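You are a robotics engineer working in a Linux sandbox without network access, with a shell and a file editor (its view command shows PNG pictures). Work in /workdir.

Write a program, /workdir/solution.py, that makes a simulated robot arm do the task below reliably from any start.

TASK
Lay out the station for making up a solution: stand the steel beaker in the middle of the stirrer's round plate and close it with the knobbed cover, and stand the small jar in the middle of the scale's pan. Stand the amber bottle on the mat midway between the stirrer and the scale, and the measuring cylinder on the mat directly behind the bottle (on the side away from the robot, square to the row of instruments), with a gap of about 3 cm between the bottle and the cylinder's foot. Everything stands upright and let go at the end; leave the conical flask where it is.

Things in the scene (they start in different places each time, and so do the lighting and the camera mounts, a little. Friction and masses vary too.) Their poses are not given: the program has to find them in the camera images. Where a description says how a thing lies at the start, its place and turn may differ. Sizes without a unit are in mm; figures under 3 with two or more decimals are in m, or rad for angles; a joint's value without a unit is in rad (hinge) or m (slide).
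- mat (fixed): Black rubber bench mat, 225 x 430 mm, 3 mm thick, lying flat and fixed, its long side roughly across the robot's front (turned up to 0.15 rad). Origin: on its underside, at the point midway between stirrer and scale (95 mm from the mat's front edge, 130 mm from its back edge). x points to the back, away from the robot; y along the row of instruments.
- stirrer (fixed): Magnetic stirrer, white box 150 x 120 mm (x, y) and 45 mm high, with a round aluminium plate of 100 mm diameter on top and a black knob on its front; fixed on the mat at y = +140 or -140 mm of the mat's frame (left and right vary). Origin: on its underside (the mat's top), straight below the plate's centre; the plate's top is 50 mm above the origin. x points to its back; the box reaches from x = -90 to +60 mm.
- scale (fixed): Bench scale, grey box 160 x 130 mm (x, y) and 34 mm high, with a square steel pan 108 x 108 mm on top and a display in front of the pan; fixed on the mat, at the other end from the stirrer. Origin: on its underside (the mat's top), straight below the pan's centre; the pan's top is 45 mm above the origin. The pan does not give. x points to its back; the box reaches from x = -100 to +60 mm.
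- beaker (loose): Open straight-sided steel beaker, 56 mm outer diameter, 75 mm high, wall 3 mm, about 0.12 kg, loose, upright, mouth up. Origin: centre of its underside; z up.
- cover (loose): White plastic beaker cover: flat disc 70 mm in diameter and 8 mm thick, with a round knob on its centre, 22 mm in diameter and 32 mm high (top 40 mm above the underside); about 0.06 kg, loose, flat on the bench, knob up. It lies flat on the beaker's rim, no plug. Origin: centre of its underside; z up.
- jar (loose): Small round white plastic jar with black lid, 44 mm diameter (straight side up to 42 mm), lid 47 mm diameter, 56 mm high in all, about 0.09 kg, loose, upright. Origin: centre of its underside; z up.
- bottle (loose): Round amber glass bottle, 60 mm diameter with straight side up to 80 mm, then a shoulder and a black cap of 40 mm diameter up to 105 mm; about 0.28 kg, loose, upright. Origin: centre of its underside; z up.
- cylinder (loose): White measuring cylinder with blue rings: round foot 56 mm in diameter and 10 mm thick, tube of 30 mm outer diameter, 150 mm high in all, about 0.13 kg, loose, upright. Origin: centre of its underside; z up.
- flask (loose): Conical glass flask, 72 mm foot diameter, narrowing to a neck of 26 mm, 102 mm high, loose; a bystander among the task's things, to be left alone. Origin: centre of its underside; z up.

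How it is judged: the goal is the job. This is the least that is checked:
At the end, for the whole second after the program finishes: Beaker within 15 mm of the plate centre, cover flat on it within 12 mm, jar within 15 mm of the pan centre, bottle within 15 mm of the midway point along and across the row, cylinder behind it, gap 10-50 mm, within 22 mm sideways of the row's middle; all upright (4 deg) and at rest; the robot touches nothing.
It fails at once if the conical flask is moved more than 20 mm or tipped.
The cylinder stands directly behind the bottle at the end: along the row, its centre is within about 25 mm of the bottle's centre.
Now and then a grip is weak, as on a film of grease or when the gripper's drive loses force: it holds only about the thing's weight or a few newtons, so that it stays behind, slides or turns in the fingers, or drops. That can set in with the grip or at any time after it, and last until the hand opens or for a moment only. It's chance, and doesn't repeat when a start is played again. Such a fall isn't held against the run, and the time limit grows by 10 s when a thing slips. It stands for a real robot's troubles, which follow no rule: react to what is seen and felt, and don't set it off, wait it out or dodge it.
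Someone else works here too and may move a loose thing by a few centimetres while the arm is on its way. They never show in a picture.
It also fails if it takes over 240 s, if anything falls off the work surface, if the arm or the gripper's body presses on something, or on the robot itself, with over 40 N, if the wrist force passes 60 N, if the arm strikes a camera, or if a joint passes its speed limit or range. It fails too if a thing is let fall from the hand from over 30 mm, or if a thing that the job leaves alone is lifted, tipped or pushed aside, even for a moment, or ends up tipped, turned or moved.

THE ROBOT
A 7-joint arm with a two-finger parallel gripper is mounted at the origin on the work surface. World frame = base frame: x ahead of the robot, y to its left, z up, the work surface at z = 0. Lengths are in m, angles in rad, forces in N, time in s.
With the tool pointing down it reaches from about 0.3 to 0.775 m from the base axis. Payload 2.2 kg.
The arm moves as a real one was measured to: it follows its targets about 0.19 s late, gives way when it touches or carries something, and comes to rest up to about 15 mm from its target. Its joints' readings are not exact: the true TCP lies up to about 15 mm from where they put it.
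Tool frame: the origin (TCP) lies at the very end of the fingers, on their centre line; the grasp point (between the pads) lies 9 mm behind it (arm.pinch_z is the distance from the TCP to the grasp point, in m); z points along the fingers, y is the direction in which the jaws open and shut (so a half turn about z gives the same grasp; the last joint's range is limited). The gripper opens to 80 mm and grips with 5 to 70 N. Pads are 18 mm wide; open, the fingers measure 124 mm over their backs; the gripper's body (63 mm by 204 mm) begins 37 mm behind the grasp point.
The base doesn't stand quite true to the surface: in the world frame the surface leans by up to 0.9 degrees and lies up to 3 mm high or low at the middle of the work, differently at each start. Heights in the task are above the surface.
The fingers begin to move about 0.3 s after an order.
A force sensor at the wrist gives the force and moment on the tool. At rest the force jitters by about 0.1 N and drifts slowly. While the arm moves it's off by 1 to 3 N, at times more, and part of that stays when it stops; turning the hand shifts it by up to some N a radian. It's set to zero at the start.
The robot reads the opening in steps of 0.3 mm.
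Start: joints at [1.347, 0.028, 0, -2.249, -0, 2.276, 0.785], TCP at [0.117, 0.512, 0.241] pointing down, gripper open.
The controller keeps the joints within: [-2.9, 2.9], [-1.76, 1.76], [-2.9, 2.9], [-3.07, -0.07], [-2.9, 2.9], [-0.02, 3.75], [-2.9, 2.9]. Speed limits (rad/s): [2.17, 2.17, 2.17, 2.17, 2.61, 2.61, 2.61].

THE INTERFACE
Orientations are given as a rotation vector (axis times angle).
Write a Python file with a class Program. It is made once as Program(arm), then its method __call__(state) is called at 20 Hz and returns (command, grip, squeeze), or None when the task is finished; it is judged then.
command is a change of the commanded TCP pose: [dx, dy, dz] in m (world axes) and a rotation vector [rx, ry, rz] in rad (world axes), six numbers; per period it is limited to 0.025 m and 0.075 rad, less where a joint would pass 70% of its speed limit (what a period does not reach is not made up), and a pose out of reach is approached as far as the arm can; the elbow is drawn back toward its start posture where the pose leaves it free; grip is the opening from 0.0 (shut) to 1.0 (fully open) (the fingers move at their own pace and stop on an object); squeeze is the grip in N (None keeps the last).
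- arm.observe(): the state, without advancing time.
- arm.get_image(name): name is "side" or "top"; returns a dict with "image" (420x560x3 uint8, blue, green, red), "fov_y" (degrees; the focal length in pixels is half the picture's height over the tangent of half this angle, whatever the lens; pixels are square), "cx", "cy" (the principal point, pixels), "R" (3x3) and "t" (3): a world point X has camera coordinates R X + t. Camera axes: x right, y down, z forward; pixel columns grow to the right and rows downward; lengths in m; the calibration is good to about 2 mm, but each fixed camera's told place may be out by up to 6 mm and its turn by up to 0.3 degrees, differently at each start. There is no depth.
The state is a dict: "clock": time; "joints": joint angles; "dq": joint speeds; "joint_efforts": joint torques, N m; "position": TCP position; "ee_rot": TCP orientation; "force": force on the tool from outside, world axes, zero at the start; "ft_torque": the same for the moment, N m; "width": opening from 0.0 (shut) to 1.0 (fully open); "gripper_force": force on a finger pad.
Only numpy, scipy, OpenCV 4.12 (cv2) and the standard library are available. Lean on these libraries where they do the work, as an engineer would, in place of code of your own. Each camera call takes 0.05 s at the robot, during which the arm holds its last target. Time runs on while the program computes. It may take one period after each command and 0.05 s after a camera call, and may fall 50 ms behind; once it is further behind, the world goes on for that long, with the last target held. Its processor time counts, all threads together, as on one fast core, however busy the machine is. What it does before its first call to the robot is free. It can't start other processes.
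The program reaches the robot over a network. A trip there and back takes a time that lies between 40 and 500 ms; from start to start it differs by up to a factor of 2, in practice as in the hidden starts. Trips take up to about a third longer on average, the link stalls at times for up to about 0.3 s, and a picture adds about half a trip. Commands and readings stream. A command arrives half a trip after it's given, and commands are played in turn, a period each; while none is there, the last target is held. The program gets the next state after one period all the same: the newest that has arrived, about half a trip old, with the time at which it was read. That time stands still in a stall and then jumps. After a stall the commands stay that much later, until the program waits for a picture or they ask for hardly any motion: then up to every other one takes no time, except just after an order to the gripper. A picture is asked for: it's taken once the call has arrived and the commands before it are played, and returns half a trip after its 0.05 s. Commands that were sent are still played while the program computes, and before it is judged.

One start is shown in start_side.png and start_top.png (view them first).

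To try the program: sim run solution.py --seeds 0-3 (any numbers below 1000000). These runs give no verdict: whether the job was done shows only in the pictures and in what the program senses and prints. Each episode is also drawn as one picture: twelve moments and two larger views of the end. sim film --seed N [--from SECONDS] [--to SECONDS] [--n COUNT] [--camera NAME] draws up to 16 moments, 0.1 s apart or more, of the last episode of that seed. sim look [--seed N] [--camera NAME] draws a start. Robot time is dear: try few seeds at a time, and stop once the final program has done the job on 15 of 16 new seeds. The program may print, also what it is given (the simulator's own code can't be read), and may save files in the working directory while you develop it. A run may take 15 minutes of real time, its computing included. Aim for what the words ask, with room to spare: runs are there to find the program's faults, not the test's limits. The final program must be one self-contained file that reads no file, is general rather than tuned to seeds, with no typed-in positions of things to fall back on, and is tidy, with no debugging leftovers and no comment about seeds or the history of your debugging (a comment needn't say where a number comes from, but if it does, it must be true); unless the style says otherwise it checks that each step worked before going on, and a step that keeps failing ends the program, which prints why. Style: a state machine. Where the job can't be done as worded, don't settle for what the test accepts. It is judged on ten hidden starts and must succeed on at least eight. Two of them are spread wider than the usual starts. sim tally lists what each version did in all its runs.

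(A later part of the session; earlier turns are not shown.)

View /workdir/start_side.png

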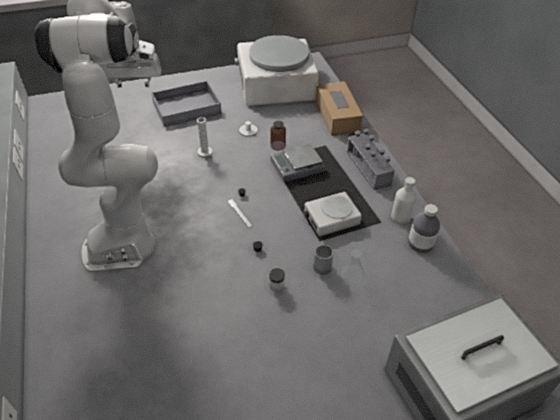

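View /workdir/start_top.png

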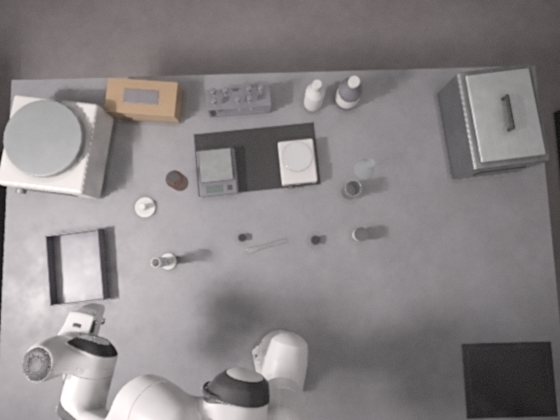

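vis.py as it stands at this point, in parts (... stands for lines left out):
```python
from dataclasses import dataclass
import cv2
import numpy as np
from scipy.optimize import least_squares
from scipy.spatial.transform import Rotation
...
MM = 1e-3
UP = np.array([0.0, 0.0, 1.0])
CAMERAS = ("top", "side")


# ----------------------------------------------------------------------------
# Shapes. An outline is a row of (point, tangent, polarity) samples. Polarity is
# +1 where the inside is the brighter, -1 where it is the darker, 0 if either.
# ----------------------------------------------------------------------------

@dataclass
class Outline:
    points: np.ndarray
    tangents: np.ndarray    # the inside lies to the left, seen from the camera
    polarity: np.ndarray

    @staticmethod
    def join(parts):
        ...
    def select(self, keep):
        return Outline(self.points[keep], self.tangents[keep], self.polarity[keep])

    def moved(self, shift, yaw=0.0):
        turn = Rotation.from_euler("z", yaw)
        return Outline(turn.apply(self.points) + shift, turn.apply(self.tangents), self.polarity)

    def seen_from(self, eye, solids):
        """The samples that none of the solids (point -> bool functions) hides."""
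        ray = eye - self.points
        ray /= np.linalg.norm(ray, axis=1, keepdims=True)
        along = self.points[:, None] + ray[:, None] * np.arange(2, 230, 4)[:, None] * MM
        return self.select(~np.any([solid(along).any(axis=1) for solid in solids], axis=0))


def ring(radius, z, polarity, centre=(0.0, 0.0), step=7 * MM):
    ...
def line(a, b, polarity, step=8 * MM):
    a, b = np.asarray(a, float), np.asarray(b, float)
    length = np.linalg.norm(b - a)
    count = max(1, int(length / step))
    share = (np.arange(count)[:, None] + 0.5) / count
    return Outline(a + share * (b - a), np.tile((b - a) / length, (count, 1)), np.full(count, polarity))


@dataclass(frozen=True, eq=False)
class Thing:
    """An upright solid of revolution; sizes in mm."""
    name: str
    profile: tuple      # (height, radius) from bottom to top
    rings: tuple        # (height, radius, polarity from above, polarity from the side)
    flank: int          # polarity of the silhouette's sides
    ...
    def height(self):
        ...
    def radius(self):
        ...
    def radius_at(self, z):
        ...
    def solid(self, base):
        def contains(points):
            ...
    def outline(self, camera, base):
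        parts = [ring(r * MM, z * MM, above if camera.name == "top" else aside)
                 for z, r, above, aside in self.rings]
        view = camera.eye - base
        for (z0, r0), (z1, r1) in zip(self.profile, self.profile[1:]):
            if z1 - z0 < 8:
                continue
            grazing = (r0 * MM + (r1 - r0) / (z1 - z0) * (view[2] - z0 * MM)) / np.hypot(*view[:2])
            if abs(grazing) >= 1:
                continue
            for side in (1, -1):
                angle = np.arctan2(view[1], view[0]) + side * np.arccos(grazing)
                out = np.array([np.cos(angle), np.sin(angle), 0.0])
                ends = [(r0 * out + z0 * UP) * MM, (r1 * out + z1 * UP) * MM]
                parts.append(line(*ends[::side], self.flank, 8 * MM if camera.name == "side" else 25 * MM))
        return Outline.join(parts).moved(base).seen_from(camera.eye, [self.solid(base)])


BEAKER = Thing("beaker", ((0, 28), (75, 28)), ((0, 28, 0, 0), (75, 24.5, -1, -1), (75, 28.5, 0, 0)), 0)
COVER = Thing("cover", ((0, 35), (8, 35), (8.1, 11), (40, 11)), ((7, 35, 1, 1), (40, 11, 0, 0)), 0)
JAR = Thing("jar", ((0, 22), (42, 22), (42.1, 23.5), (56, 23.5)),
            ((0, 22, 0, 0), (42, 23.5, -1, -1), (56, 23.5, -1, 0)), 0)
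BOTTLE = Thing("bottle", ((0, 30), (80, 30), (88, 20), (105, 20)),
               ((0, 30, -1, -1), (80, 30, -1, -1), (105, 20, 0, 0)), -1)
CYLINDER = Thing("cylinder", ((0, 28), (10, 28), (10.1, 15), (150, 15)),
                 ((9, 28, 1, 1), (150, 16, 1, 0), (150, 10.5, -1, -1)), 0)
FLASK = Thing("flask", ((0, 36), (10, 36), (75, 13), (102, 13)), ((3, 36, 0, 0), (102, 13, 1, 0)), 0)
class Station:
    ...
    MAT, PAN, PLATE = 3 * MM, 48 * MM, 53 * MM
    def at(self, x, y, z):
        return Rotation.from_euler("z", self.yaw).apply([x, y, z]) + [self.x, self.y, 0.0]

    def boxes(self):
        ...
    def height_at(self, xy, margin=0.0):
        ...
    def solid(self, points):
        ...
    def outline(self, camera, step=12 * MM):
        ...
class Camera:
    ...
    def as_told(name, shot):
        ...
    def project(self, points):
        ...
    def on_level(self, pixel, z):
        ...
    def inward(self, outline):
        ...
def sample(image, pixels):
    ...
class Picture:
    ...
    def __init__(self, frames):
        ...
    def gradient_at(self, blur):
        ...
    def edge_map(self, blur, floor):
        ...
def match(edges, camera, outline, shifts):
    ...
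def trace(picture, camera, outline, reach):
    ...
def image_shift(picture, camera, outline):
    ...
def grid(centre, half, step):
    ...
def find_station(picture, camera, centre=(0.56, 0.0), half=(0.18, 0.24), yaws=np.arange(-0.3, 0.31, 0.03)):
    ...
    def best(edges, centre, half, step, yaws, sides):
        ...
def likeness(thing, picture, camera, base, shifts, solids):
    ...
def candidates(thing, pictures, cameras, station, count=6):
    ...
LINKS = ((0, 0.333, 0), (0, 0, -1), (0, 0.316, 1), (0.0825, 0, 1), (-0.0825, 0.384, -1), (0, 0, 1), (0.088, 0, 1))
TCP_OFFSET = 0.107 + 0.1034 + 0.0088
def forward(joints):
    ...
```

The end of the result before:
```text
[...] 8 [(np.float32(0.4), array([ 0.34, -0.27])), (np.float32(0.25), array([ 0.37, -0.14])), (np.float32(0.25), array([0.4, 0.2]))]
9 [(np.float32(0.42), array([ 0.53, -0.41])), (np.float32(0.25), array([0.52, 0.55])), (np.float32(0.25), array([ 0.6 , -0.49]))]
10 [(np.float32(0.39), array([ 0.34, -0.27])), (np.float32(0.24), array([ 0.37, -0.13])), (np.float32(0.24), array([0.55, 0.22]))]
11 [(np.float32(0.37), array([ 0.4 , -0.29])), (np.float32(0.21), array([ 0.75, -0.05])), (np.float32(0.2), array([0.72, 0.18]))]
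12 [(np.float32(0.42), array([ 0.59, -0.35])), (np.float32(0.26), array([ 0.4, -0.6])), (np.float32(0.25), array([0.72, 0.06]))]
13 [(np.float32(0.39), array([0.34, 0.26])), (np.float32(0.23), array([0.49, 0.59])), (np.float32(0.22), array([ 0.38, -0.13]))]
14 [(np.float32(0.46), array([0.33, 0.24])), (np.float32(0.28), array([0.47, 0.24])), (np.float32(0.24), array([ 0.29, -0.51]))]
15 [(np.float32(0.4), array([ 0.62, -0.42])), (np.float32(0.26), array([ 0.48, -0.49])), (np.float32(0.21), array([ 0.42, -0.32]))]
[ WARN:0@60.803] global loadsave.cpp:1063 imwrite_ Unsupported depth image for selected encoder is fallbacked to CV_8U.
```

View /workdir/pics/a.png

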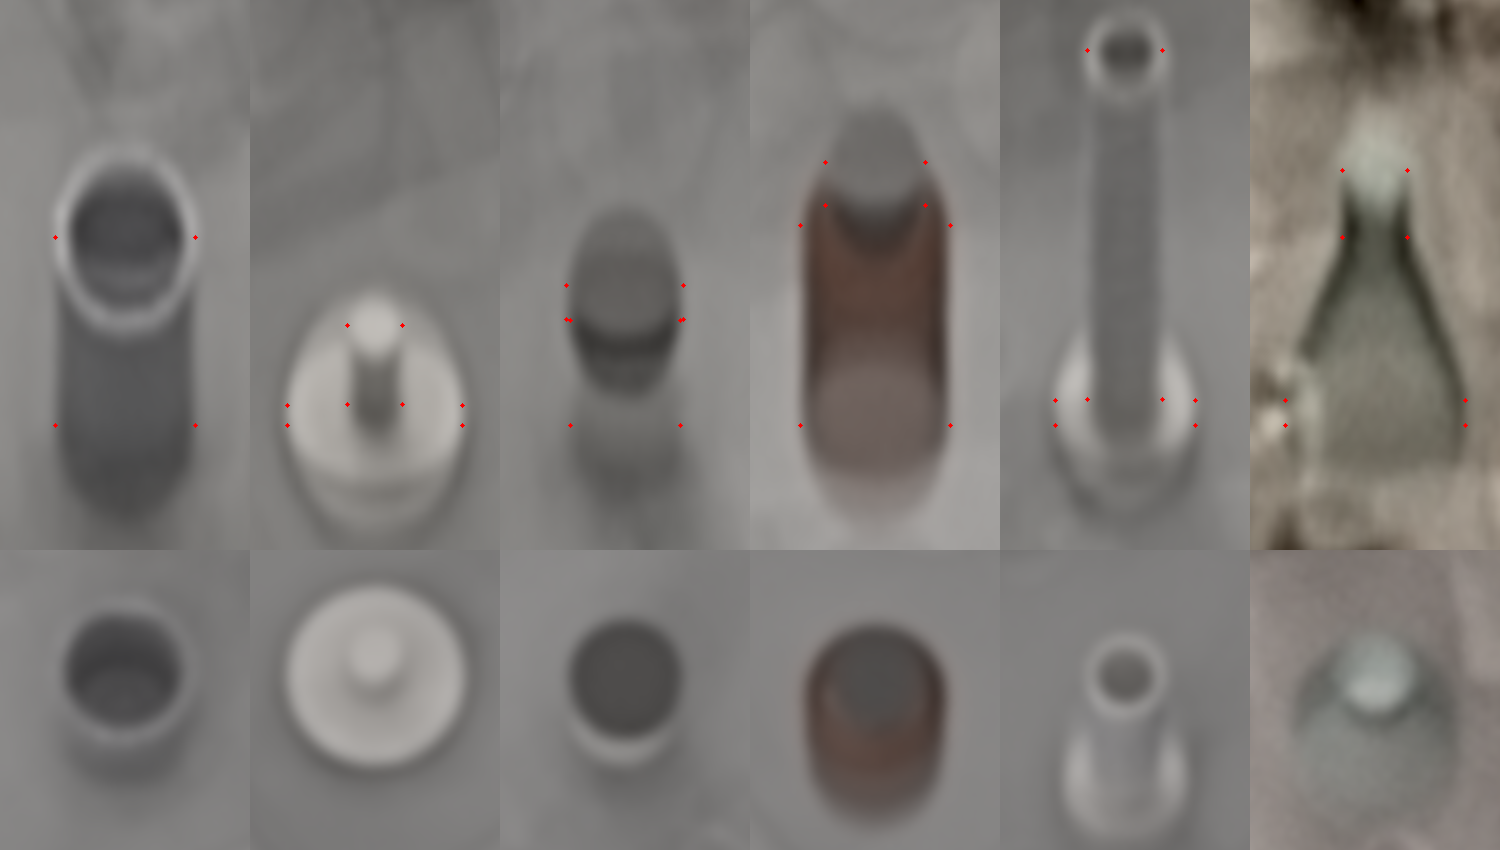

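```bash
cd /workdir; cat > exp2.py <<'E'
E
cat vis.py >> exp2.py; cat >> exp2.py <<'E'
import pickle
Ro=Rotation
def down(yaw): return Ro.from_euler('z',yaw)*Ro.from_euler('x',np.pi)
class Program:
    def __init__(s, arm):
        s.arm=arm; s.g=None; s.log=[]; s.shots=[]; s.grip=1.
    def __call__(s, st):
        s.st=st
        if s.g is None:
            s.p=st['position'].copy(); s.r=Ro.from_rotvec(st['ee_rot']); s.g=s.run()
        try: c=next(s.g)
        except StopIteration:
            pickle.dump((s.log,s.shots),open('data/e2_%d.pkl'%int(abs(s.shots[0]['top']['t'][0])*1e7),'wb')); return None
        s.log.append(dict(st,cmd=s.p.copy(),cr=s.r.as_rotvec(),grip=s.grip))
        return c,s.grip,20
    def wait(s,t):
        for _ in range(int(t*20)): yield np.zeros(6)
    def move(s,p,r,v=0.25):
        p0=s.p.copy(); r0=s.r; d=np.array(p)-p0; w=(r*r0.inv()).as_rotvec()
        n=int(20*max(np.linalg.norm(d)/v,np.linalg.norm(w)/0.7,0.4))+1
        u=np.linspace(0,1,n+1); u=u*u*(3-2*u)
        for k in np.diff(u):
            s.p=s.p+k*d; s.r=Ro.from_rotvec(k*w)*s.r
            yield np.r_[k*d,k*w]
    def shot(s,tag):
        s.shots.append(dict(top=s.arm.get_image('top'),side=s.arm.get_image('side'),st=s.arm.observe(),tag=tag,i=len(s.log)))
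    def run(s):
        s.shot('start')
        sh=s.shots[0]['top']; _,st=find_station(Picture([sh['image']]),Camera.as_told('top',sh))
        r=down(1.25); s.grip=0
        for p in [(.42,.38,.19),1,-1,(.42,-.38,.19)]:
            if p in(1,-1):
                q=st.at(0,.14*p,.19)
                yield from s.move(q,r); q[2]=.08
                yield from s.move(q,r,.12); yield from s.wait(1.0)
                f0=s.st['force'][2]
                while s.st['force'][2]<f0+3 and s.p[2]>.01:
                    s.p[2]-=.0006; yield np.array([0,0,-.0006,0,0,0])
                yield from s.wait(.8); s.shot('plate' if p==st.side else 'pan')
                q[2]=.19; yield from s.move(q,r,.15)
            else:
                yield from s.move(p,r); yield from s.wait(1.0); s.shot('air')
E
sim run exp2.py --seeds 0-3; cat > a4.py <<'E'
from vis import *
import pickle,glob
np.set_printoptions(precision=4,suppress=True,linewidth=200)
rows=[];rows2=[]
for f in sorted(glob.glob('data/e2_*')):
    log,shots=pickle.load(open(f,'rb')); row=[];row2=[]
    for s in shots[1:]:
        T=forward(s['st']['joints'])
        c=Camera.as_told('side',s['side']); u=c.project(T[:3,3])
        row.append(cv2.resize(cv2.getRectSubPix(s['side']['image'],(36,36),tuple(u)),None,fx=10,fy=10,interpolation=cv2.INTER_CUBIC))
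        for n in CAMERAS:
            c=Camera.as_told(n,s[n]); u=c.project(T[:3,3]-.3*T[:3,2])
            row2.append(cv2.resize(cv2.getRectSubPix(s[n]['image'],(60,60),tuple(u)),None,fx=3,fy=3,interpolation=cv2.INTER_CUBIC))
        print(s['tag'],s['st']['position'],s['st']['force'],log[s['i']-1]['cmd'])
    rows.append(np.hstack(row));rows2.append(np.hstack(row2))
cv2.imwrite('pics/a.png',np.vstack(rows+rows2))
i=shots[2]['i']
for l in log[i-80:i+20:2]: print(round(l['clock'],2),l['cmd'],l['position'],l['force'].round(1))
E
python3 a4.py
```

View /workdir/pics/a.png

```text
seed 0: ran (26.75 s, 0.23 s of it while the program computed)
  peaks (forces smoothed over 0.04 s; joint_speed as a share of its limit): {'wrist_N': 7.36, 'joint_speed': 0.26}
seed 1: ran (25.9 s, 0.43 s of it while the program computed)
  peaks (forces smoothed over 0.04 s; joint_speed as a share of its limit): {'wrist_N': 6.15, 'joint_speed': 0.26}
seed 2: ran (25.62 s, 0.28 s of it while the program computed)
  peaks (forces smoothed over 0.04 s; joint_speed as a share of its limit): {'wrist_N': 6.17, 'joint_speed': 0.26}; upsets: ['beaker was moved 19 mm at 22.2 s']
seed 3: ran (25.66 s, 0.13 s of it while the program computed)
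  peaks (forces smoothed over 0.04 s; joint_speed as a share of its limit): {'wrist_N': 7.05, 'joint_speed': 0.27}; upsets: ['beaker was moved 25 mm at 14.9 s']
seed 0 drawn, picture: /workdir/pics/film_21_0.png
seed 1 drawn, picture: /workdir/pics/film_21_1.png
seed 2 drawn, picture: /workdir/pics/film_21_2.png
seed 3 drawn, picture: /workdir/pics/film_21_3.png
4 run
air [0.4178 0.3754 0.1912] [ 0.0205 -0.3504 -0.3098] [0.42 0.38 0.19]
pan [0.588  0.0371 0.0518] [-3.3525 -0.3322  5.953 ] [0.5932 0.038  0.0422]
plate [ 0.5938 -0.2389  0.0562] [-2.5848  1.0938  4.9893] [ 0.5988 -0.242   0.0452]
air [ 0.4235 -0.382   0.1879] [ 0.0811 -0.0986 -0.2311] [ 0.42 -0.38  0.19]
air [0.4177 0.3754 0.1912] [-0.0207  0.0667  0.0055] [0.42 0.38 0.19]
pan [0.6294 0.1365 0.0569] [-2.6231 -0.4237  6.0575] [0.6349 0.1384 0.0452]
plate [ 0.5883 -0.1367  0.0592] [-2.7601  0.6234  6.8565] [ 0.5931 -0.1384  0.0464]
air [ 0.4219 -0.3816  0.1879] [0.0538 0.0666 0.078 ] [ 0.42 -0.38  0.19]
air [0.4178 0.3754 0.1912] [-0.0382 -0.3376 -0.0064] [0.42 0.38 0.19]
pan [0.6208 0.1804 0.0548] [-2.6986 -1.0508  5.6924] [0.6261 0.1828 0.0434]
plate [ 0.5848 -0.0936  0.0563] [-2.1043  0.4593  4.8415] [ 0.5899 -0.0948  0.0464]
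air [ 0.4177 -0.3774  0.1889] [-0.1616 -0.1246  0.4117] [ 0.42 -0.38  0.19]
air [0.4178 0.3754 0.1912] [-0.0872  0.4965 -0.1835] [0.42 0.38 0.19]
pan [0.6007 0.1309 0.0511] [-1.9819 -0.3786  4.751 ] [0.6059 0.1328 0.0422]
plate [ 0.6366 -0.1429  0.0561] [-2.1748  0.4536  5.6721] [ 0.6421 -0.1448  0.044 ]
air [ 0.423  -0.3828  0.1877] [-0.0213  0.1058  0.0857] [ 0.42 -0.38  0.19]
7.17 [0.6059 0.1328 0.08  ] [0.6024 0.1311 0.0806] [0.1 0.2 0. ]
7.27 [0.6059 0.1328 0.0788] [0.6024 0.1313 0.0805] [ 0.1 -0.1  0.1]
7.36 [0.6059 0.1328 0.0776] [0.6023 0.1314 0.0804] [-0.2 -0.1  0.3]
7.46 [0.6059 0.1328 0.0764] [0.6023 0.1317 0.0804] [ 0.  -0.2  0.3]
7.55 [0.6059 0.1328 0.0752] [0.6023 0.1318 0.0803] [-0.1 -0.1  0.1]
7.67 [0.6059 0.1328 0.074 ] [0.6022 0.1319 0.0802] [ 0. -0.  0.]
7.78 [0.6059 0.1328 0.0728] [0.6022 0.132  0.0801] [0.1 0.1 0.1]
7.87 [0.6059 0.1328 0.0716] [0.6022 0.1319 0.08  ] [-0.  -0.   0.3]
7.97 [0.6059 0.1328 0.0704] [0.6023 0.1319 0.0796] [ 0.3 -0.1  0.2]
8.07 [0.6059 0.1328 0.0692] [0.6023 0.1318 0.0788] [-0.1  0.1  0.4]
8.16 [0.6059 0.1328 0.068 ] [0.6022 0.1318 0.0778] [0.4 0.2 0.2]
8.27 [0.6059 0.1328 0.0668] [0.6021 0.1317 0.0763] [-0.1  0.1 -0.1]
8.38 [0.6059 0.1328 0.0656] [0.602  0.1316 0.0749] [-0.2 -0.   0.4]
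8.47 [0.6059 0.1328 0.0644] [0.6019 0.1316 0.0736] [ 0.   0.  -0.1]
8.57 [0.6059 0.1328 0.0632] [0.6018 0.1315 0.0724] [-0.1 -0.1  0. ]
8.68 [0.6059 0.1328 0.062 ] [0.6017 0.1314 0.0711] [-0.1  0.1  0. ]
8.78 [0.6059 0.1328 0.0608] [0.6017 0.1314 0.0701] [-0.1  0.1 -0.1]
8.85 [0.6059 0.1328 0.0596] [0.6016 0.1313 0.0692] [0.  0.1 0.2]
8.96 [0.6059 0.1328 0.0584] [0.6015 0.1313 0.0679] [-0.4  0.2  0. ]
9.07 [0.6059 0.1328 0.0572] [0.6014 0.1312 0.0666] [-0.1  0.2 -0. ]
9.18 [0.6059 0.1328 0.056 ] [0.6013 0.1312 0.0653] [ 0.2 -0.1  0.1]
9.28 [0.6059 0.1328 0.0548] [0.6012 0.1311 0.064 ] [0.1 0.3 0.1]
9.38 [0.6059 0.1328 0.0536] [0.6011 0.131  0.0628] [-0.4  0.   0.1]
9.47 [0.6059 0.1328 0.0524] [0.601  0.131  0.0618] [0.1 0.2 0.1]
9.57 [0.6059 0.1328 0.0512] [0.6009 0.131  0.0606] [0.2 0.  0.3]
9.66 [0.6059 0.1328 0.05  ] [0.6008 0.131  0.0595] [-0.2 -0.1  0.4]
9.78 [0.6059 0.1328 0.0488] [0.6006 0.1309 0.0582] [-0.2  0.1  0.4]
9.88 [0.6059 0.1328 0.0476] [0.6005 0.1309 0.057 ] [-0.1  0.1  0.3]
9.98 [0.6059 0.1328 0.0464] [0.6005 0.1309 0.0557] [-0.1  0.2 -0. ]
10.06 [0.6059 0.1328 0.0452] [0.6005 0.1309 0.0548] [0.  0.1 0.1]
10.18 [0.6059 0.1328 0.044 ] [0.6005 0.1308 0.0535] [0.1 0.1 0.3]
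10.28 [0.6059 0.1328 0.0428] [0.6005 0.1308 0.0523] [ 0.1 -0.2 -0.1]
10.38 [0.6059 0.1328 0.0422] [0.6005 0.1308 0.0511] [-3.8 -0.9  7.7]
10.48 [0.6059 0.1328 0.0422] [0.6007 0.1309 0.0512] [-1.3 -0.3  3.1]
10.58 [0.6059 0.1328 0.0422] [0.6007 0.1309 0.0512] [-1.2 -0.3  3.3]
10.63 [0.6059 0.1328 0.0422] [0.6007 0.1309 0.0512] [-1.3 -0.2  3.3]
10.78 [0.6059 0.1328 0.0422] [0.6007 0.1309 0.0511] [-1.4 -0.1  3.5]
10.86 [0.6059 0.1328 0.0422] [0.6007 0.1309 0.0511] [-1.3 -0.2  3.9]
10.97 [0.6059 0.1328 0.0422] [0.6007 0.1309 0.0511] [-1.5 -0.3  4.1]
11.07 [0.6059 0.1328 0.0422] [0.6007 0.1309 0.0511] [-1.5 -0.4  4.1]
11.16 [0.6059 0.1328 0.0433] [0.6007 0.1309 0.0511] [-1.6 -0.2  4.1]
11.96 [0.6059 0.1328 0.0512] [0.6007 0.1309 0.0511] [-2.1 -0.4  4.8]
12.04 [0.6059 0.1328 0.0653] [0.6007 0.1309 0.0511] [-1.7 -0.6  4.8]
12.16 [0.6059 0.1328 0.0838] [0.6007 0.1309 0.0511] [-2.  -0.4  4.7]
12.26 [0.6059 0.1328 0.1051] [0.6008 0.1309 0.0512] [-2.2 -0.3  3. ]
12.33 [0.6059 0.1328 0.1271] [0.6015 0.1311 0.0517] [ 0.  -0.4 -0.2]
12.47 [0.6059 0.1328 0.1484] [0.6057 0.1321 0.0575] [-0.1  0.3 -0.5]
12.55 [0.6059 0.1328 0.1669] [0.6087 0.1329 0.0669] [ 0.5  0.1 -0.5]
12.67 [0.6059 0.1328 0.181 ] [0.6112 0.1338 0.0883] [ 0.4 -0.   0.2]
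12.77 [0.6059 0.1328 0.1889] [0.6126 0.1344 0.1118] [-0.4 -0.6  0.5]
```

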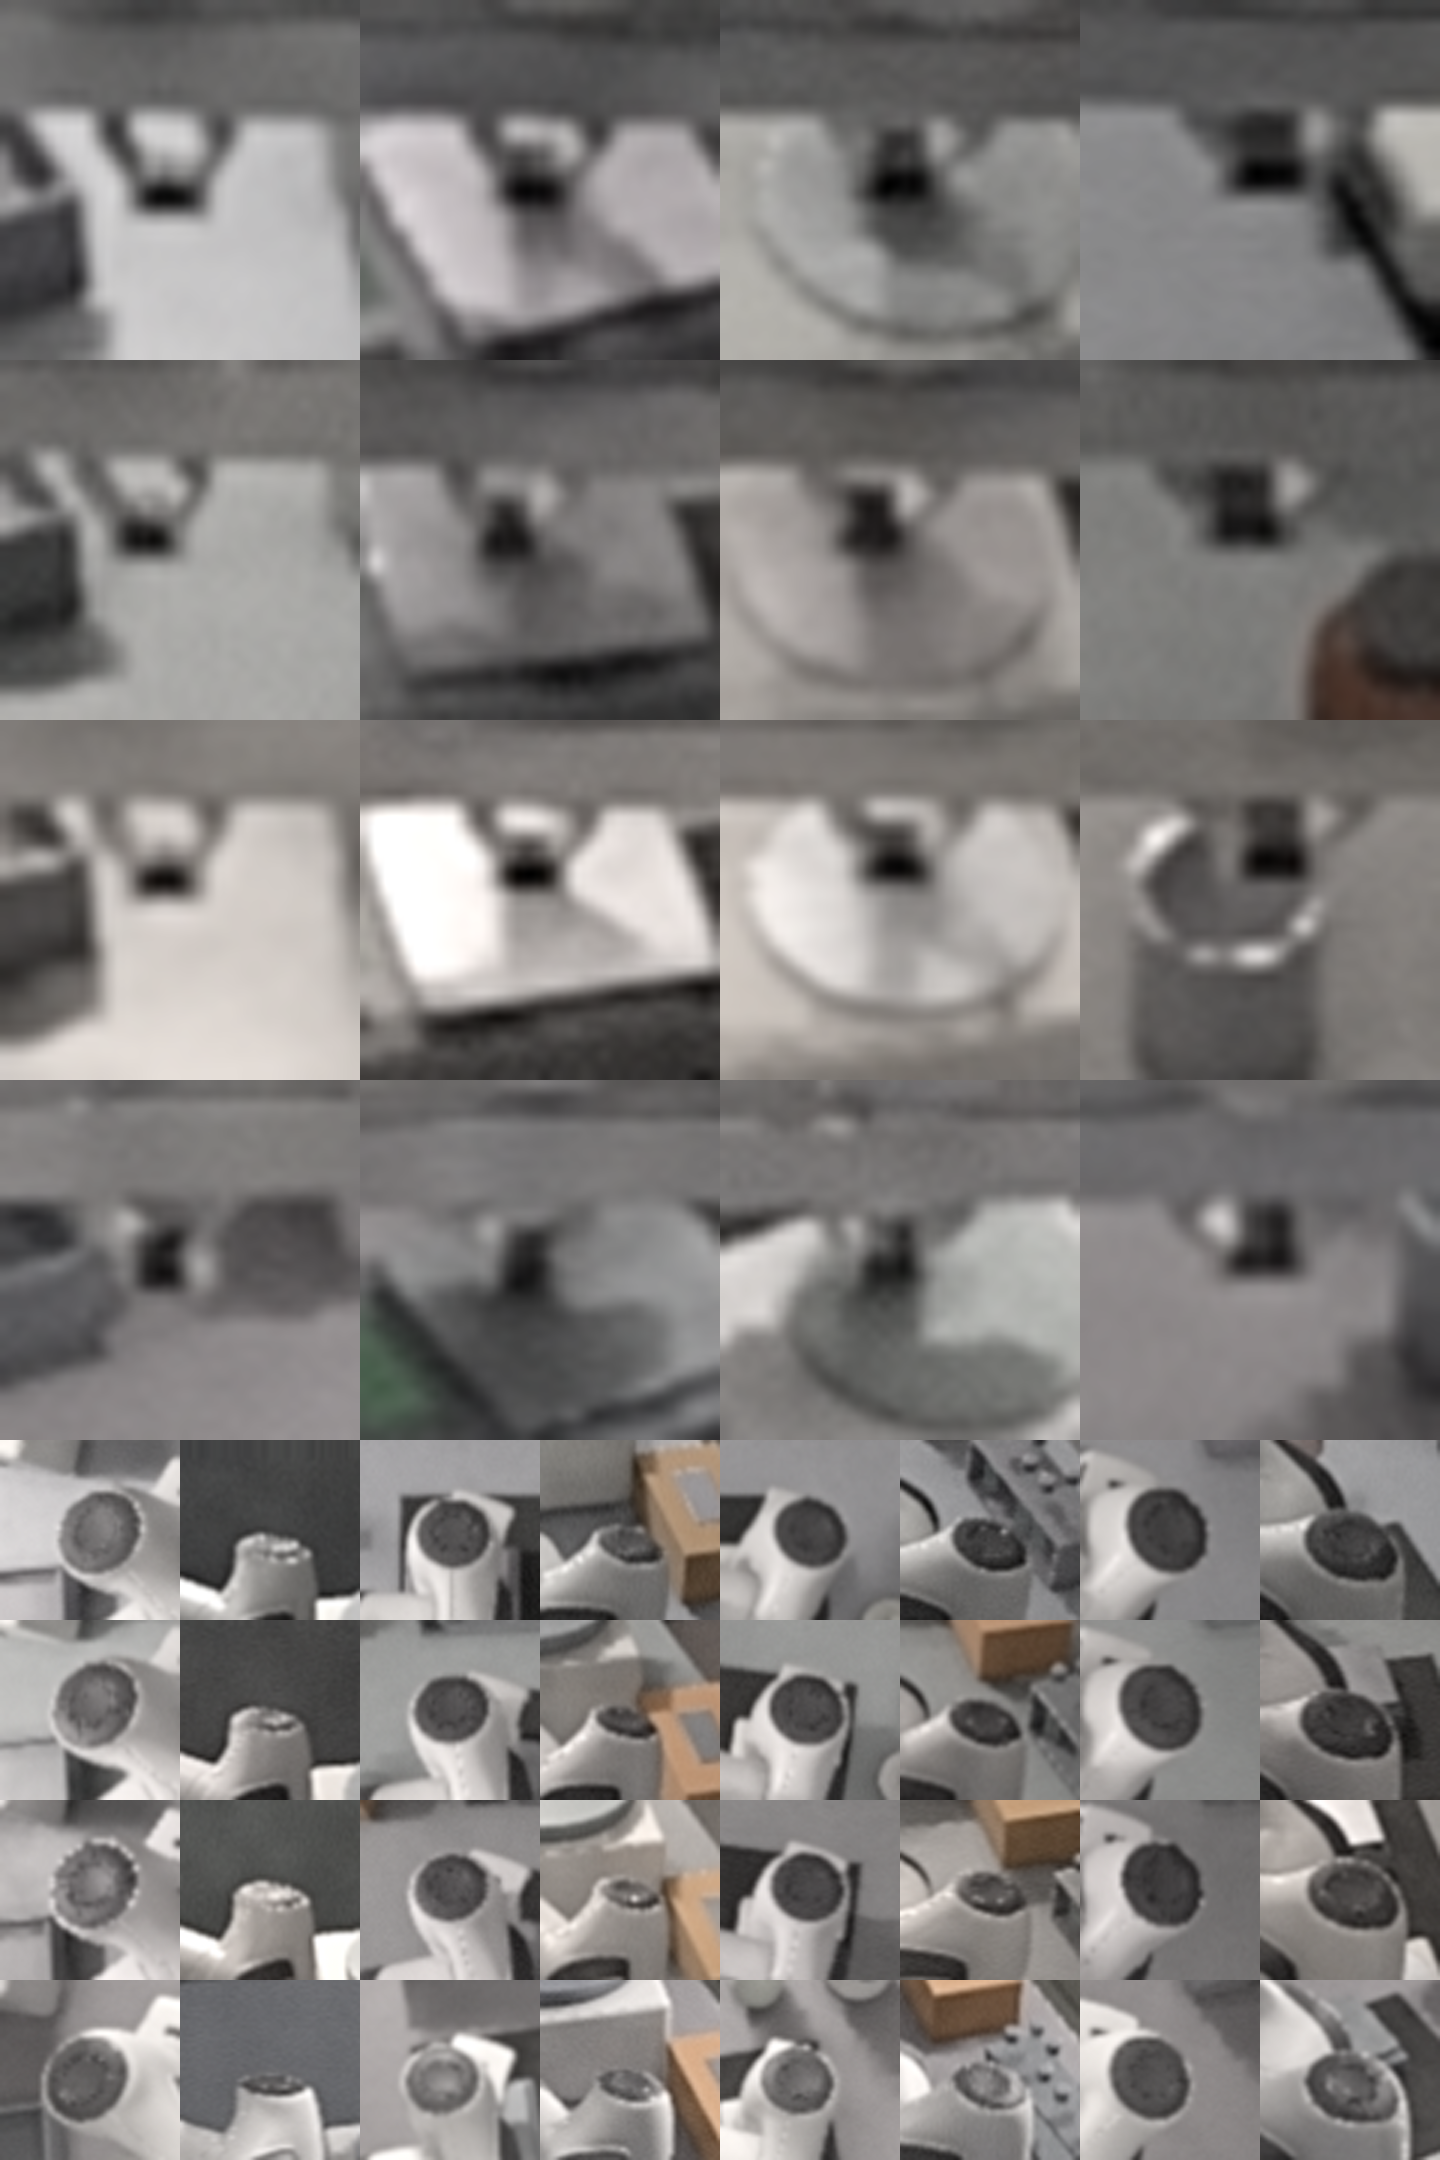

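```bash
cd /workdir; python3 - <<'E'
s=open('vis.py').read()
a=s.index('BEAKER = Thing'); b=s.index('@dataclass\nclass Station')
s=s[:a]+'''BEAKER = Thing("beaker", ((0, 28), (75, 28)), ((0, 28, 0, 0), (75, 23.5, -1, -1), (75, 30, 1, 1)), 0)
COVER = Thing("cover", ((0, 35), (8, 35), (8.1, 11), (40, 11)), ((8, 35, 1, 1), (40, 11, 1, 1)), 0)
JAR = Thing("jar", ((0, 22), (42, 22), (42.1, 23.5), (56, 23.5)),
            ((0, 22, 0, 0), (42, 23.5, -1, -1), (56, 23.5, -1, 0)), 0)
BOTTLE = Thing("bottle", ((0, 30), (80, 30), (91, 19), (91.1, 20), (105, 20)),
               ((0, 30, -1, -1), (80, 30, -1, None), (91.1, 20, None, -1), (105, 20, 0, 0)), -1)
CYLINDER = Thing("cylinder", ((0, 28), (10, 28), (10.1, 15), (150, 15)),
                 ((10, 28, 1, 1), (150, 17, 1, 1), (150, 10.5, -1, -1)), 0)
FLASK = Thing("flask", ((0, 36), (12, 36), (75, 14), (102, 14)), ((3, 36, 0, 0), (102, 14, 1, 1)), -1)


'''+s[b:]
s=s.replace('''        parts = [ring(r * MM, z * MM, above if camera.name == "top" else aside)
                 for z, r, above, aside in self.rings]
''','''        column = CAMERAS.index(camera.name)
        parts = [ring(r * MM, z * MM, polarity[column])
                 for z, r, *polarity in self.rings if polarity[column] is not None]
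''').replace("if z1 - z0 < 8:","if z1 - z0 < 12:")
s=s.replace('''    def seen_from(''','''    def posed(self, pose):
        return Outline(self.points @ pose[:3, :3].T + pose[:3, 3], self.tangents @ pose[:3, :3].T, self.polarity)

    def seen_from(''')
s+='''

class Calibration:
    """Least-squares estimate of what is not known exactly: both camera mounts, the lean of the
    bench, the offsets of the joint readings and the station's pose. It defines the bench frame,
    close to the world frame but with the work surface at z = 0, in which the job is planned."""

    MOUNTS = {"top": slice(0, 6), "side": slice(6, 12)}
    BENCH, JOINTS, STATION = slice(12, 15), slice(15, 22), slice(22, 25)
    SPREAD = np.r_[([0.003] * 3 + [4 * MM] * 3) * 2, 0.008, 0.008, 2 * MM, [0.008] * 7, [1.0] * 3]
    MIDDLE = np.array([0.5, 0.0, 0.0])

    def __init__(self, told, station):
        self.told, self.first_station = told, station
        self.x = np.zeros(len(self.SPREAD))
        self.station_edges = {}     # camera -> (points in the mat's frame, pixels, normals)
        self.pairs = []             # (height, top pixel, side pixel) of a point of known height
        self.marks = []             # (camera, joints, point in the tool frame, pixel, sigma)
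        self.touches = []           # (joints, height of the surface under the TCP)
        self.apply(self.x)

    def apply(self, x):
        lean = Rotation.from_rotvec([*x[self.BENCH][:2], 0.0]).as_matrix()
        self.from_world = np.eye(4)
        self.from_world[:3, :3] = lean
        self.from_world[:3, 3] = self.MIDDLE - lean @ self.MIDDLE + x[self.BENCH][2] * UP
        self.offsets = x[self.JOINTS]
        self.cameras = {}
        for name, told in self.told.items():
            turn, shift = x[self.MOUNTS[name]].reshape(2, 3)
            self.cameras[name] = Camera(name, told.focal, told.centre,
                                        Rotation.from_rotvec(turn).as_matrix() @ told.rotation @ lean.T,
                                        lean @ (told.eye + shift) + self.from_world[:3, 3])
        first = self.first_station
        self.station = Station(*(x[self.STATION] + [first.x, first.y, first.yaw]), first.side)

    def tool(self, joints):
        """True pose of the TCP in the bench frame for these joint readings."""
        return self.from_world @ forward(joints + self.offsets)

    def residuals(self, x):
        self.apply(x)
        top, side = (self.cameras[name] for name in CAMERAS)
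        out = [x / self.SPREAD]
        for name, (points, pixels, normals) in self.station_edges.items():
            gaps = self.cameras[name].project(self.station.at(*points.T)) - pixels
            out.append(np.sum(gaps * normals, axis=1) / 1.5)
        out += [(side.project(top.on_level(above, z)) - aside) / 0.5 for z, above, aside in self.pairs]
        for name, joints, point, pixel, sigma in self.marks:
            pose = self.tool(joints)
            out.append((self.cameras[name].project(pose[:3, :3] @ point + pose[:3, 3]) - pixel) / sigma)
        out += [[(self.tool(joints)[2, 3] - z) / (0.5 * MM)] for joints, z in self.touches]
        return np.concatenate(out)

    def solve(self):
        self.x = least_squares(self.residuals, self.x, x_scale=np.minimum(self.SPREAD, 0.01),
                               loss="soft_l1", f_scale=2.0, ftol=1e-3, max_nfev=8).x
        self.apply(self.x)

    def register(self, pictures):
        """Brings the cameras into agreement on the station's edges."""
        shifts = grid((0, 0), 36 * MM, 2 * MM)
        side = self.cameras["side"]
        self.x[self.MOUNTS["side"]][3:] -= shifts[match(pictures["side"].edges, side, self.station.outline(side), shifts).argmax()]
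        self.apply(self.x)
        for reach in (2.5, 1.5):
            for name, camera in self.cameras.items():
                points, pixels, normals = trace(pictures[name], camera, self.station.outline(camera), reach)
                local = Rotation.from_euler("z", -self.station.yaw).apply(points - self.station.at(0, 0, 0))
                self.station_edges[name] = (local, pixels, normals)
            self.solve()


def find_mark(picture, camera, outline, centre, reach):
    """Looks for an outline up to `reach` across the line of sight: (score, pixel of its centre)."""
    shifts = grid((0, 0), reach, 1.5 * MM) @ camera.rotation
    scores = match(picture.edges, camera, outline, shifts)
    shift = shifts[scores.argmax()]
    return scores.max(), camera.project(centre + shift) + image_shift(picture, camera, outline.moved(shift))
'''
s=s.replace("apply([x, y, z]) +","apply(np.transpose([x, y, z])) +")
open('vis.py','w').write(s)
E
cat > a5.py <<'E'
from vis import *
import pickle,glob,time
np.set_printoptions(precision=2,suppress=True,linewidth=200)
ALL=(BOTTLE,COVER,CYLINDER,JAR,BEAKER)
def disc(cal,name,P,q,r,ctr,tilt=0):
    q=q.copy(); q[6]=np.pi/4; T=cal.tool(q); L=np.eye(4); L[:3,:3]=Rotation.from_euler('y',np.pi+tilt).as_matrix(); L[:3,3]=ctr
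    return q,find_mark(P,cal.cameras[name],ring(r,0,-1,step=5*MM).posed(T@L),(T@L)[:3,3],.03)
def tips(cal,P,q,w=.008):
    T=cal.tool(q); c=cal.cameras['side']; sg=np.sign((c.eye-T[:3,3])@T[:3,0]); x=.009*sg
    k=[(x,w*sg,-.012),(x,w*sg,0),(x,-w*sg,0),(x,-w*sg,-.012)]
    o=Outline.join([line(k[i],k[i+1],-1,2*MM) for i in range(3)]).posed(T); pt=np.array([x,0,0])
    return pt,find_mark(P,c,o,T[:3,:3]@pt+T[:3,3],.02)
if __name__=='__main__':
  S=[]
  for f in sorted(glob.glob('data/e2_*'))+glob.glob('data/e1_*'):
    log,shots=pickle.load(open(f,'rb'))
    for s in shots: s['P']={n:Picture([s[n]['image']]) for n in CAMERAS}
    C={n:Camera.as_told(n,shots[0][n]) for n in CAMERAS}; P=shots[0]['P']
    cal=Calibration(C,find_station(P['top'],C['top'])[1]); t=time.time(); cal.register(P); t=time.time()-t
    pos={}
    for th in ALL:
        c=[x for x in candidates(th,P,cal.cameras,cal.station,8) if all(np.linalg.norm(x[1]-p)>.06 for p in pos.values())]
        b=pos[th]=c[0][1]; m=b+UP*th.height/2
        cal.pairs.append((m[2],*[cal.cameras[n].project(m)+image_shift(P[n],cal.cameras[n],th.outline(cal.cameras[n],b)) for n in CAMERAS]))
    cal.solve(); r=cal.residuals(cal.x); print(t,'edge rms',r[25:-10].std()*1.5,'pairs px',r[-10:]*.5)
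    S.append((cal,shots))
  for n in CAMERAS:
   for tilt in (-.2,-.1,0,.1,.2):
    print(n,tilt,[round(float(np.mean([disc(cal,n,s['P'][n],s['st']['joints'],r*MM,[0,0,-.3],tilt)[1][0] for cal,sh in S[:4] for s in sh[1:]])),2) for r in(27,28,29,30,31,32,33,34)])
  print([np.mean([tips(cal,s['P']['side'],s['st']['joints'],w*MM)[1][0] for cal,sh in S[:4] for s in sh[1:]]) for w in (6,7,8,9,10)])
  pickle.dump(S,open('data/S.pkl','wb'))
E
export OMP_NUM_THREADS=1 OPENBLAS_NUM_THREADS=1; python3 a5.py
```

```text
0.10948920249938965 edge rms 0.472381532783636 pairs px [ 0.05  0.42  0.09 -0.04 -0.23 -0.04  0.    0.11 -0.34 -0.27]
0.145097017288208 edge rms 0.5037617661872262 pairs px [ 0.21  0.49 -0.25 -0.14  0.13  0.16  0.09  0.41  0.07  0.19]
0.15926742553710938 edge rms 0.45490011627334614 pairs px [-0.04  0.13  0.03  0.02 -0.04 -0.17 -0.03  0.36 -0.4  -0.  ]
0.14823579788208008 edge rms 0.46892676356906143 pairs px [ 0.08  0.55  0.29  0.33  0.1  -0.14 -0.03  0.38  0.13  0.05]
0.17954802513122559 edge rms 0.5037617661872262 pairs px [ 0.21  0.49 -0.25 -0.14  0.13  0.16  0.09  0.41  0.07  0.19]
top -0.2 [0.4, 0.4, 0.41, 0.48, 0.64, 0.75, 0.73, 0.58]
top -0.1 [0.42, 0.43, 0.48, 0.59, 0.72, 0.74, 0.61, 0.46]
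top 0 [0.46, 0.48, 0.54, 0.64, 0.69, 0.64, 0.51, 0.42]
top 0.1 [0.49, 0.5, 0.56, 0.62, 0.63, 0.56, 0.47, 0.41]
top 0.2 [0.5, 0.51, 0.56, 0.59, 0.58, 0.52, 0.45, 0.4]
side -0.2 [0.34, 0.37, 0.4, 0.43, 0.45, 0.46, 0.45, 0.4]
side -0.1 [0.36, 0.37, 0.38, 0.4, 0.41, 0.4, 0.38, 0.36]
side 0 [0.34, 0.33, 0.33, 0.32, 0.32, 0.31, 0.31, 0.3]
side 0.1 [0.28, 0.28, 0.27, 0.26, 0.26, 0.25, 0.25, 0.25]
side 0.2 [0.24, 0.23, 0.22, 0.22, 0.21, 0.21, 0.21, 0.21]
[np.float32(0.36208755), np.float32(0.4099401), np.float32(0.45412242), np.float32(0.47071165), np.float32(0.45950878)]
```

```bash
cd /workdir; cat > a6.py <<'E'
from a5 import *
S=pickle.load(open('data/S.pkl','rb'))
for n in CAMERAS:
   for tilt in (-.4,-.35,-.3,-.25,-.2):
    print(n,tilt,[round(float(np.mean([disc(cal,n,s['P'][n],s['st']['joints'],r*MM,[0,0,-.3],tilt)[1][0] for cal,sh in S[:4] for s in sh[1:]])),2) for r in(31,32,32.5,33,34)])
for cal,sh in S:
    cal.m0=[]
    for s in sh[1::1 if len(sh)<6 else 2]:
        q=s['st']['joints']
        for n in CAMERAS:
            qq,(sc,px)=disc(cal,n,s['P'][n],q,.0328,[0,0,-.3],-.28)
            if sc>.45: cal.m0.append((n,qq,'d',px,.4,sc))
        if 'tag' in s:
            pt,(sc,px)=tips(cal,s['P']['side'],q,.009); cal.m0.append(('side',q,pt,px,.5,sc))
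            if s['tag']!='air': cal.touches.append((q,.053 if s['tag']=='plate' else .048))
def res(z):
    out=[]
    for i,(cal,sh) in enumerate(S[:4]):
        cal.marks=[(n,q,z[:3] if isinstance(p,str) else p+z[3:6]*[np.sign(p[0])*0,1,1],px,sg) for n,q,p,px,sg,sc in cal.m0]
        out.append(cal.residuals(z[6+25*i:31+25*i]))
    return np.r_[np.concatenate(out),z[3:6]/.002]
z=least_squares(res,np.r_[0,0,-.3,0,0,0,np.concatenate([c.x for c,_ in S[:4]])],x_scale=.005,loss='soft_l1',f_scale=2,max_nfev=12).x
print(z[:6]*1e3)
for i,(cal,sh) in enumerate(S):
    cal.marks=[(n,q,z[:3] if isinstance(p,str) else p+z[3:6]*[0,1,1],px,sg) for n,q,p,px,sg,sc in cal.m0]
    cal.solve(); print('x/spread',(cal.x/cal.SPREAD)[:22])
    for (n,q,p,px,sg),m in zip(cal.marks,cal.m0):
        T=cal.tool(q); print('  ',n,'disc' if p[2]<-.1 else 'tip ',round(float(m[5]),2),cal.cameras[n].project(T[:3,:3]@p+T[:3,3])-px,(T[:3,3]-forward(q)[:3,3])*1e3)
    print('  touch',cal.residuals(cal.x)[-2:]*.5)
E
export OMP_NUM_THREADS=1 OPENBLAS_NUM_THREADS=1; python3 a6.py
```

```text
top -0.4 [0.48, 0.51, 0.53, 0.54, 0.55]
top -0.35 [0.49, 0.55, 0.59, 0.62, 0.62]
top -0.3 [0.52, 0.62, 0.67, 0.69, 0.65]
top -0.25 [0.57, 0.7, 0.73, 0.73, 0.64]
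top -0.2 [0.64, 0.75, 0.76, 0.73, 0.58]
side -0.4 [0.3, 0.29, 0.29, 0.28, 0.29]
side -0.35 [0.34, 0.34, 0.34, 0.34, 0.34]
side -0.3 [0.39, 0.41, 0.41, 0.41, 0.39]
side -0.25 [0.44, 0.45, 0.45, 0.45, 0.41]
side -0.2 [0.45, 0.46, 0.46, 0.45, 0.4]
[  -0.8     5.22 -291.16   -0.     -0.56   -4.25]
x/spread [-0.16  0.34 -0.23 -0.21  0.39 -0.3  -1.4   0.52 -0.43 -0.18 -0.27 -0.11 -0.27  0.89 -0.07  0.48  0.23  0.86 -0.34  0.29 -0.97  0.01]
   top disc 0.67 [ 0.14 -0.03] [-5.26  2.94 -3.28]
   side tip  0.41 [ 0.57 -0.11] [-5.26  2.94 -3.28]
   top disc 0.71 [-0.29 -0.11] [-3.77  6.67 -3.61]
   side tip  0.41 [-1.2  -0.32] [-3.77  6.67 -3.61]
   top disc 0.79 [-0.24  0.06] [-0.25  8.19 -3.23]
   side disc 0.58 [ 0.17 -0.04] [-0.25  8.19 -3.23]
   side tip  0.45 [ 0.04 -0.13] [-0.25  8.19 -3.23]
   top disc 0.75 [0.05 0.2 ] [ 3.23  7.33 -1.69]
   side disc 0.5 [-0.09  0.19] [ 3.23  7.33 -1.69]
   side tip  0.46 [0.4  0.69] [ 3.23  7.33 -1.69]
  touch [ 0.21 -0.07]
x/spread [ 1.05 -0.29  0.49 -0.36 -0.25 -0.72 -0.19 -0.78  0.25 -0.21  0.17 -0.51 -1.05 -0.68 -0.77  0.37  0.88  0.86 -0.58  0.38 -0.58 -0.  ]
   top disc 0.66 [ 0.11 -0.08] [ -7.86   3.03 -11.54]
   side tip  0.53 [0.16 0.14] [ -7.86   3.03 -11.54]
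   top disc 0.79 [-0.26  0.19] [-6.83  5.83 -8.82]
   side disc 0.53 [-0.01  0.11] [-6.83  5.83 -8.82]
   side tip  0.47 [ 0.19 -0.43] [-6.83  5.83 -8.82]
   top disc 0.72 [-0.02 -0.1 ] [-4.05  7.86 -6.34]
   side disc 0.67 [-0.16  0.05] [-4.05  7.86 -6.34]
   side tip  0.43 [-0.04 -0.35] [-4.05  7.86 -6.34]
   top disc 0.76 [ 0.23 -0.05] [-0.16  8.63 -5.18]
   side disc 0.53 [-0.04 -0.1 ] [-0.16  8.63 -5.18]
   side tip  0.5 [-0.14  0.35] [-0.16  8.63 -5.18]
  touch [ 0.08 -0.18]
x/spread [ 0.94 -0.14  0.57 -0.7   0.02 -0.56  1.03  0.37 -0.47 -0.67 -0.22  0.27 -1.52 -0.28 -0.47  0.4   0.35  1.17 -0.55  0.21 -0.47 -0.03]
   top disc 0.51 [ 0.09 -0.33] [-7.66  5.49 -9.58]
   side tip  0.48 [-0.16 -0.09] [-7.66  5.49 -9.58]
   top disc 0.77 [-0.24  0.22] [-6.12  7.72 -6.82]
   side tip  0.5 [-0.44  0.03] [-6.12  7.72 -6.82]
   top disc 0.74 [-0.03  0.09] [-2.7   9.18 -3.29]
   side disc 0.49 [-0.03  0.1 ] [-2.7   9.18 -3.29]
   side tip  0.54 [0.28 0.13] [-2.7   9.18 -3.29]
   top disc 0.7 [0.11 0.14] [ 2.08  9.85 -0.45]
   side disc 0.52 [ 0.1  -0.37] [ 2.08  9.85 -0.45]
   side tip  0.55 [0.02 0.53] [ 2.08  9.85 -0.45]
  touch [0.01 0.03]
x/spread [-0.56 -1.18 -0.24  0.43 -1.25 -0.12 -1.18  0.26  0.86 -0.4   0.11 -0.03  0.11 -1.57  0.13  0.66  0.22  0.76 -1.21  0.48  0.04  0.03]
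   top disc 0.72 [-0.08 -0.03] [-10.07   1.77  -5.61]
   side tip  0.52 [0.23 0.63] [-10.07   1.77  -5.61]
   top disc 0.67 [-0.16  0.16] [-7.33  6.   -3.07]
   side tip  0.33 [-0.15 -0.78] [-7.33  6.   -3.07]
   top disc 0.7 [-0.05 -0.19] [-3.89  8.6  -3.09]
   side disc 0.48 [0.17 0.05] [-3.89  8.6  -3.09]
   side tip  0.42 [ 0.  -0.4] [-3.89  8.6  -3.09]
   top disc 0.76 [0.14 0.05] [-1.06  7.84 -6.11]
   side disc 0.48 [-0.07  0.07] [-1.06  7.84 -6.11]
   side tip  0.53 [-0.02  0.78] [-1.06  7.84 -6.11]
  touch [ 0.03 -0.01]
x/spread [ 1.03 -0.2   0.51 -0.28 -0.36 -0.48  0.06 -0.89  0.23 -0.17  0.32 -0.18 -0.83 -0.63 -0.73  0.46  0.94  0.53 -0.41 -0.87 -0.67  0.01]
   top disc 0.68 [-0.08 -0.09] [ -6.11   1.98 -10.2 ]
   top disc 0.66 [-0.14  0.05] [ -6.16   2.04 -10.2 ]
   top disc 0.71 [-0.02 -0.21] [-4.63  4.84 -7.2 ]
   side disc 0.5 [0.16 0.12] [-4.63  4.84 -7.2 ]
   top disc 0.72 [-0.15 -0.02] [-4.63  5.04 -7.2 ]
   side disc 0.48 [0.08 0.01] [-4.63  5.04 -7.2 ]
   top disc 0.78 [ 0.19 -0.01] [-1.57  6.49 -5.61]
   side disc 0.57 [-0.1  -0.11] [-1.57  6.49 -5.61]
   top disc 0.76 [0.12 0.  ] [-1.52  6.55 -5.61]
   side disc 0.54 [ 0.02 -0.02] [-1.52  6.55 -5.61]
   top disc 0.74 [-0.35 -0.28] [-0.04  8.01 -5.32]
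   side disc 0.58 [-0.3  0.1] [-0.04  8.01 -5.32]
   top disc 0.7 [0.33 0.21] [-3.85  6.98 -7.87]
   top disc 0.68 [0.1  0.21] [-4.65  3.63 -7.39]
  touch [0.13 0.26]
```

```bash
cd /workdir; cat > a7.py <<'E'
from a5 import *
from scipy.optimize import minimize
S=pickle.load(open('data/S.pkl','rb'))
def disc2(cal,name,P,q,r,rv):
    q=q.copy(); q[6]=np.pi/4; T=cal.tool(q); L=np.eye(4); L[:3,:3]=(Rotation.from_rotvec([*rv,0])*Rotation.from_euler('y',np.pi)).as_matrix(); L[:3,3]=[0,0.003,-.291]
    return find_mark(P,cal.cameras[name],ring(r,0,-1,step=5*MM).posed(T@L),(T@L)[:3,3],.02)[0]
for n in CAMERAS:
  for ty in (-.3,-.25,-.2,-.15,-.1):
    print(n,ty,[round(float(np.mean([disc2(cal,n,s['P'][n],s['st']['joints'],.0323,[tx,ty]) for cal,sh in S[:4] for s in sh[1:]])),3) for tx in (-.3,-.25,-.2,-.15,-.1,-.05,0,.05,.1,.15,.2,.25,.3)])
E
export OMP_NUM_THREADS=1 OPENBLAS_NUM_THREADS=1; python3 a7.py
```

```text
top -0.3 [0.479, 0.513, 0.545, 0.572, 0.593, 0.614, 0.622, 0.614, 0.59, 0.562, 0.529, 0.497, 0.472]
top -0.25 [0.501, 0.537, 0.576, 0.614, 0.656, 0.686, 0.7, 0.688, 0.656, 0.616, 0.568, 0.522, 0.487]
top -0.2 [0.518, 0.558, 0.602, 0.655, 0.702, 0.738, 0.751, 0.737, 0.706, 0.657, 0.603, 0.551, 0.507]
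top -0.15 [0.528, 0.57, 0.621, 0.674, 0.718, 0.75, 0.759, 0.748, 0.718, 0.674, 0.622, 0.572, 0.526]
top -0.1 [0.531, 0.577, 0.626, 0.669, 0.704, 0.729, 0.734, 0.723, 0.699, 0.666, 0.627, 0.58, 0.538]
side -0.3 [0.196, 0.22, 0.259, 0.3, 0.345, 0.388, 0.412, 0.384, 0.331, 0.291, 0.267, 0.247, 0.227]
side -0.25 [0.203, 0.238, 0.279, 0.321, 0.38, 0.437, 0.453, 0.416, 0.352, 0.3, 0.272, 0.25, 0.231]
side -0.2 [0.219, 0.254, 0.289, 0.332, 0.397, 0.46, 0.462, 0.416, 0.351, 0.3, 0.271, 0.25, 0.23]
side -0.15 [0.235, 0.265, 0.293, 0.341, 0.404, 0.444, 0.441, 0.396, 0.337, 0.292, 0.264, 0.243, 0.225]
side -0.1 [0.237, 0.261, 0.292, 0.332, 0.38, 0.403, 0.4, 0.361, 0.314, 0.275, 0.25, 0.232, 0.217]
```

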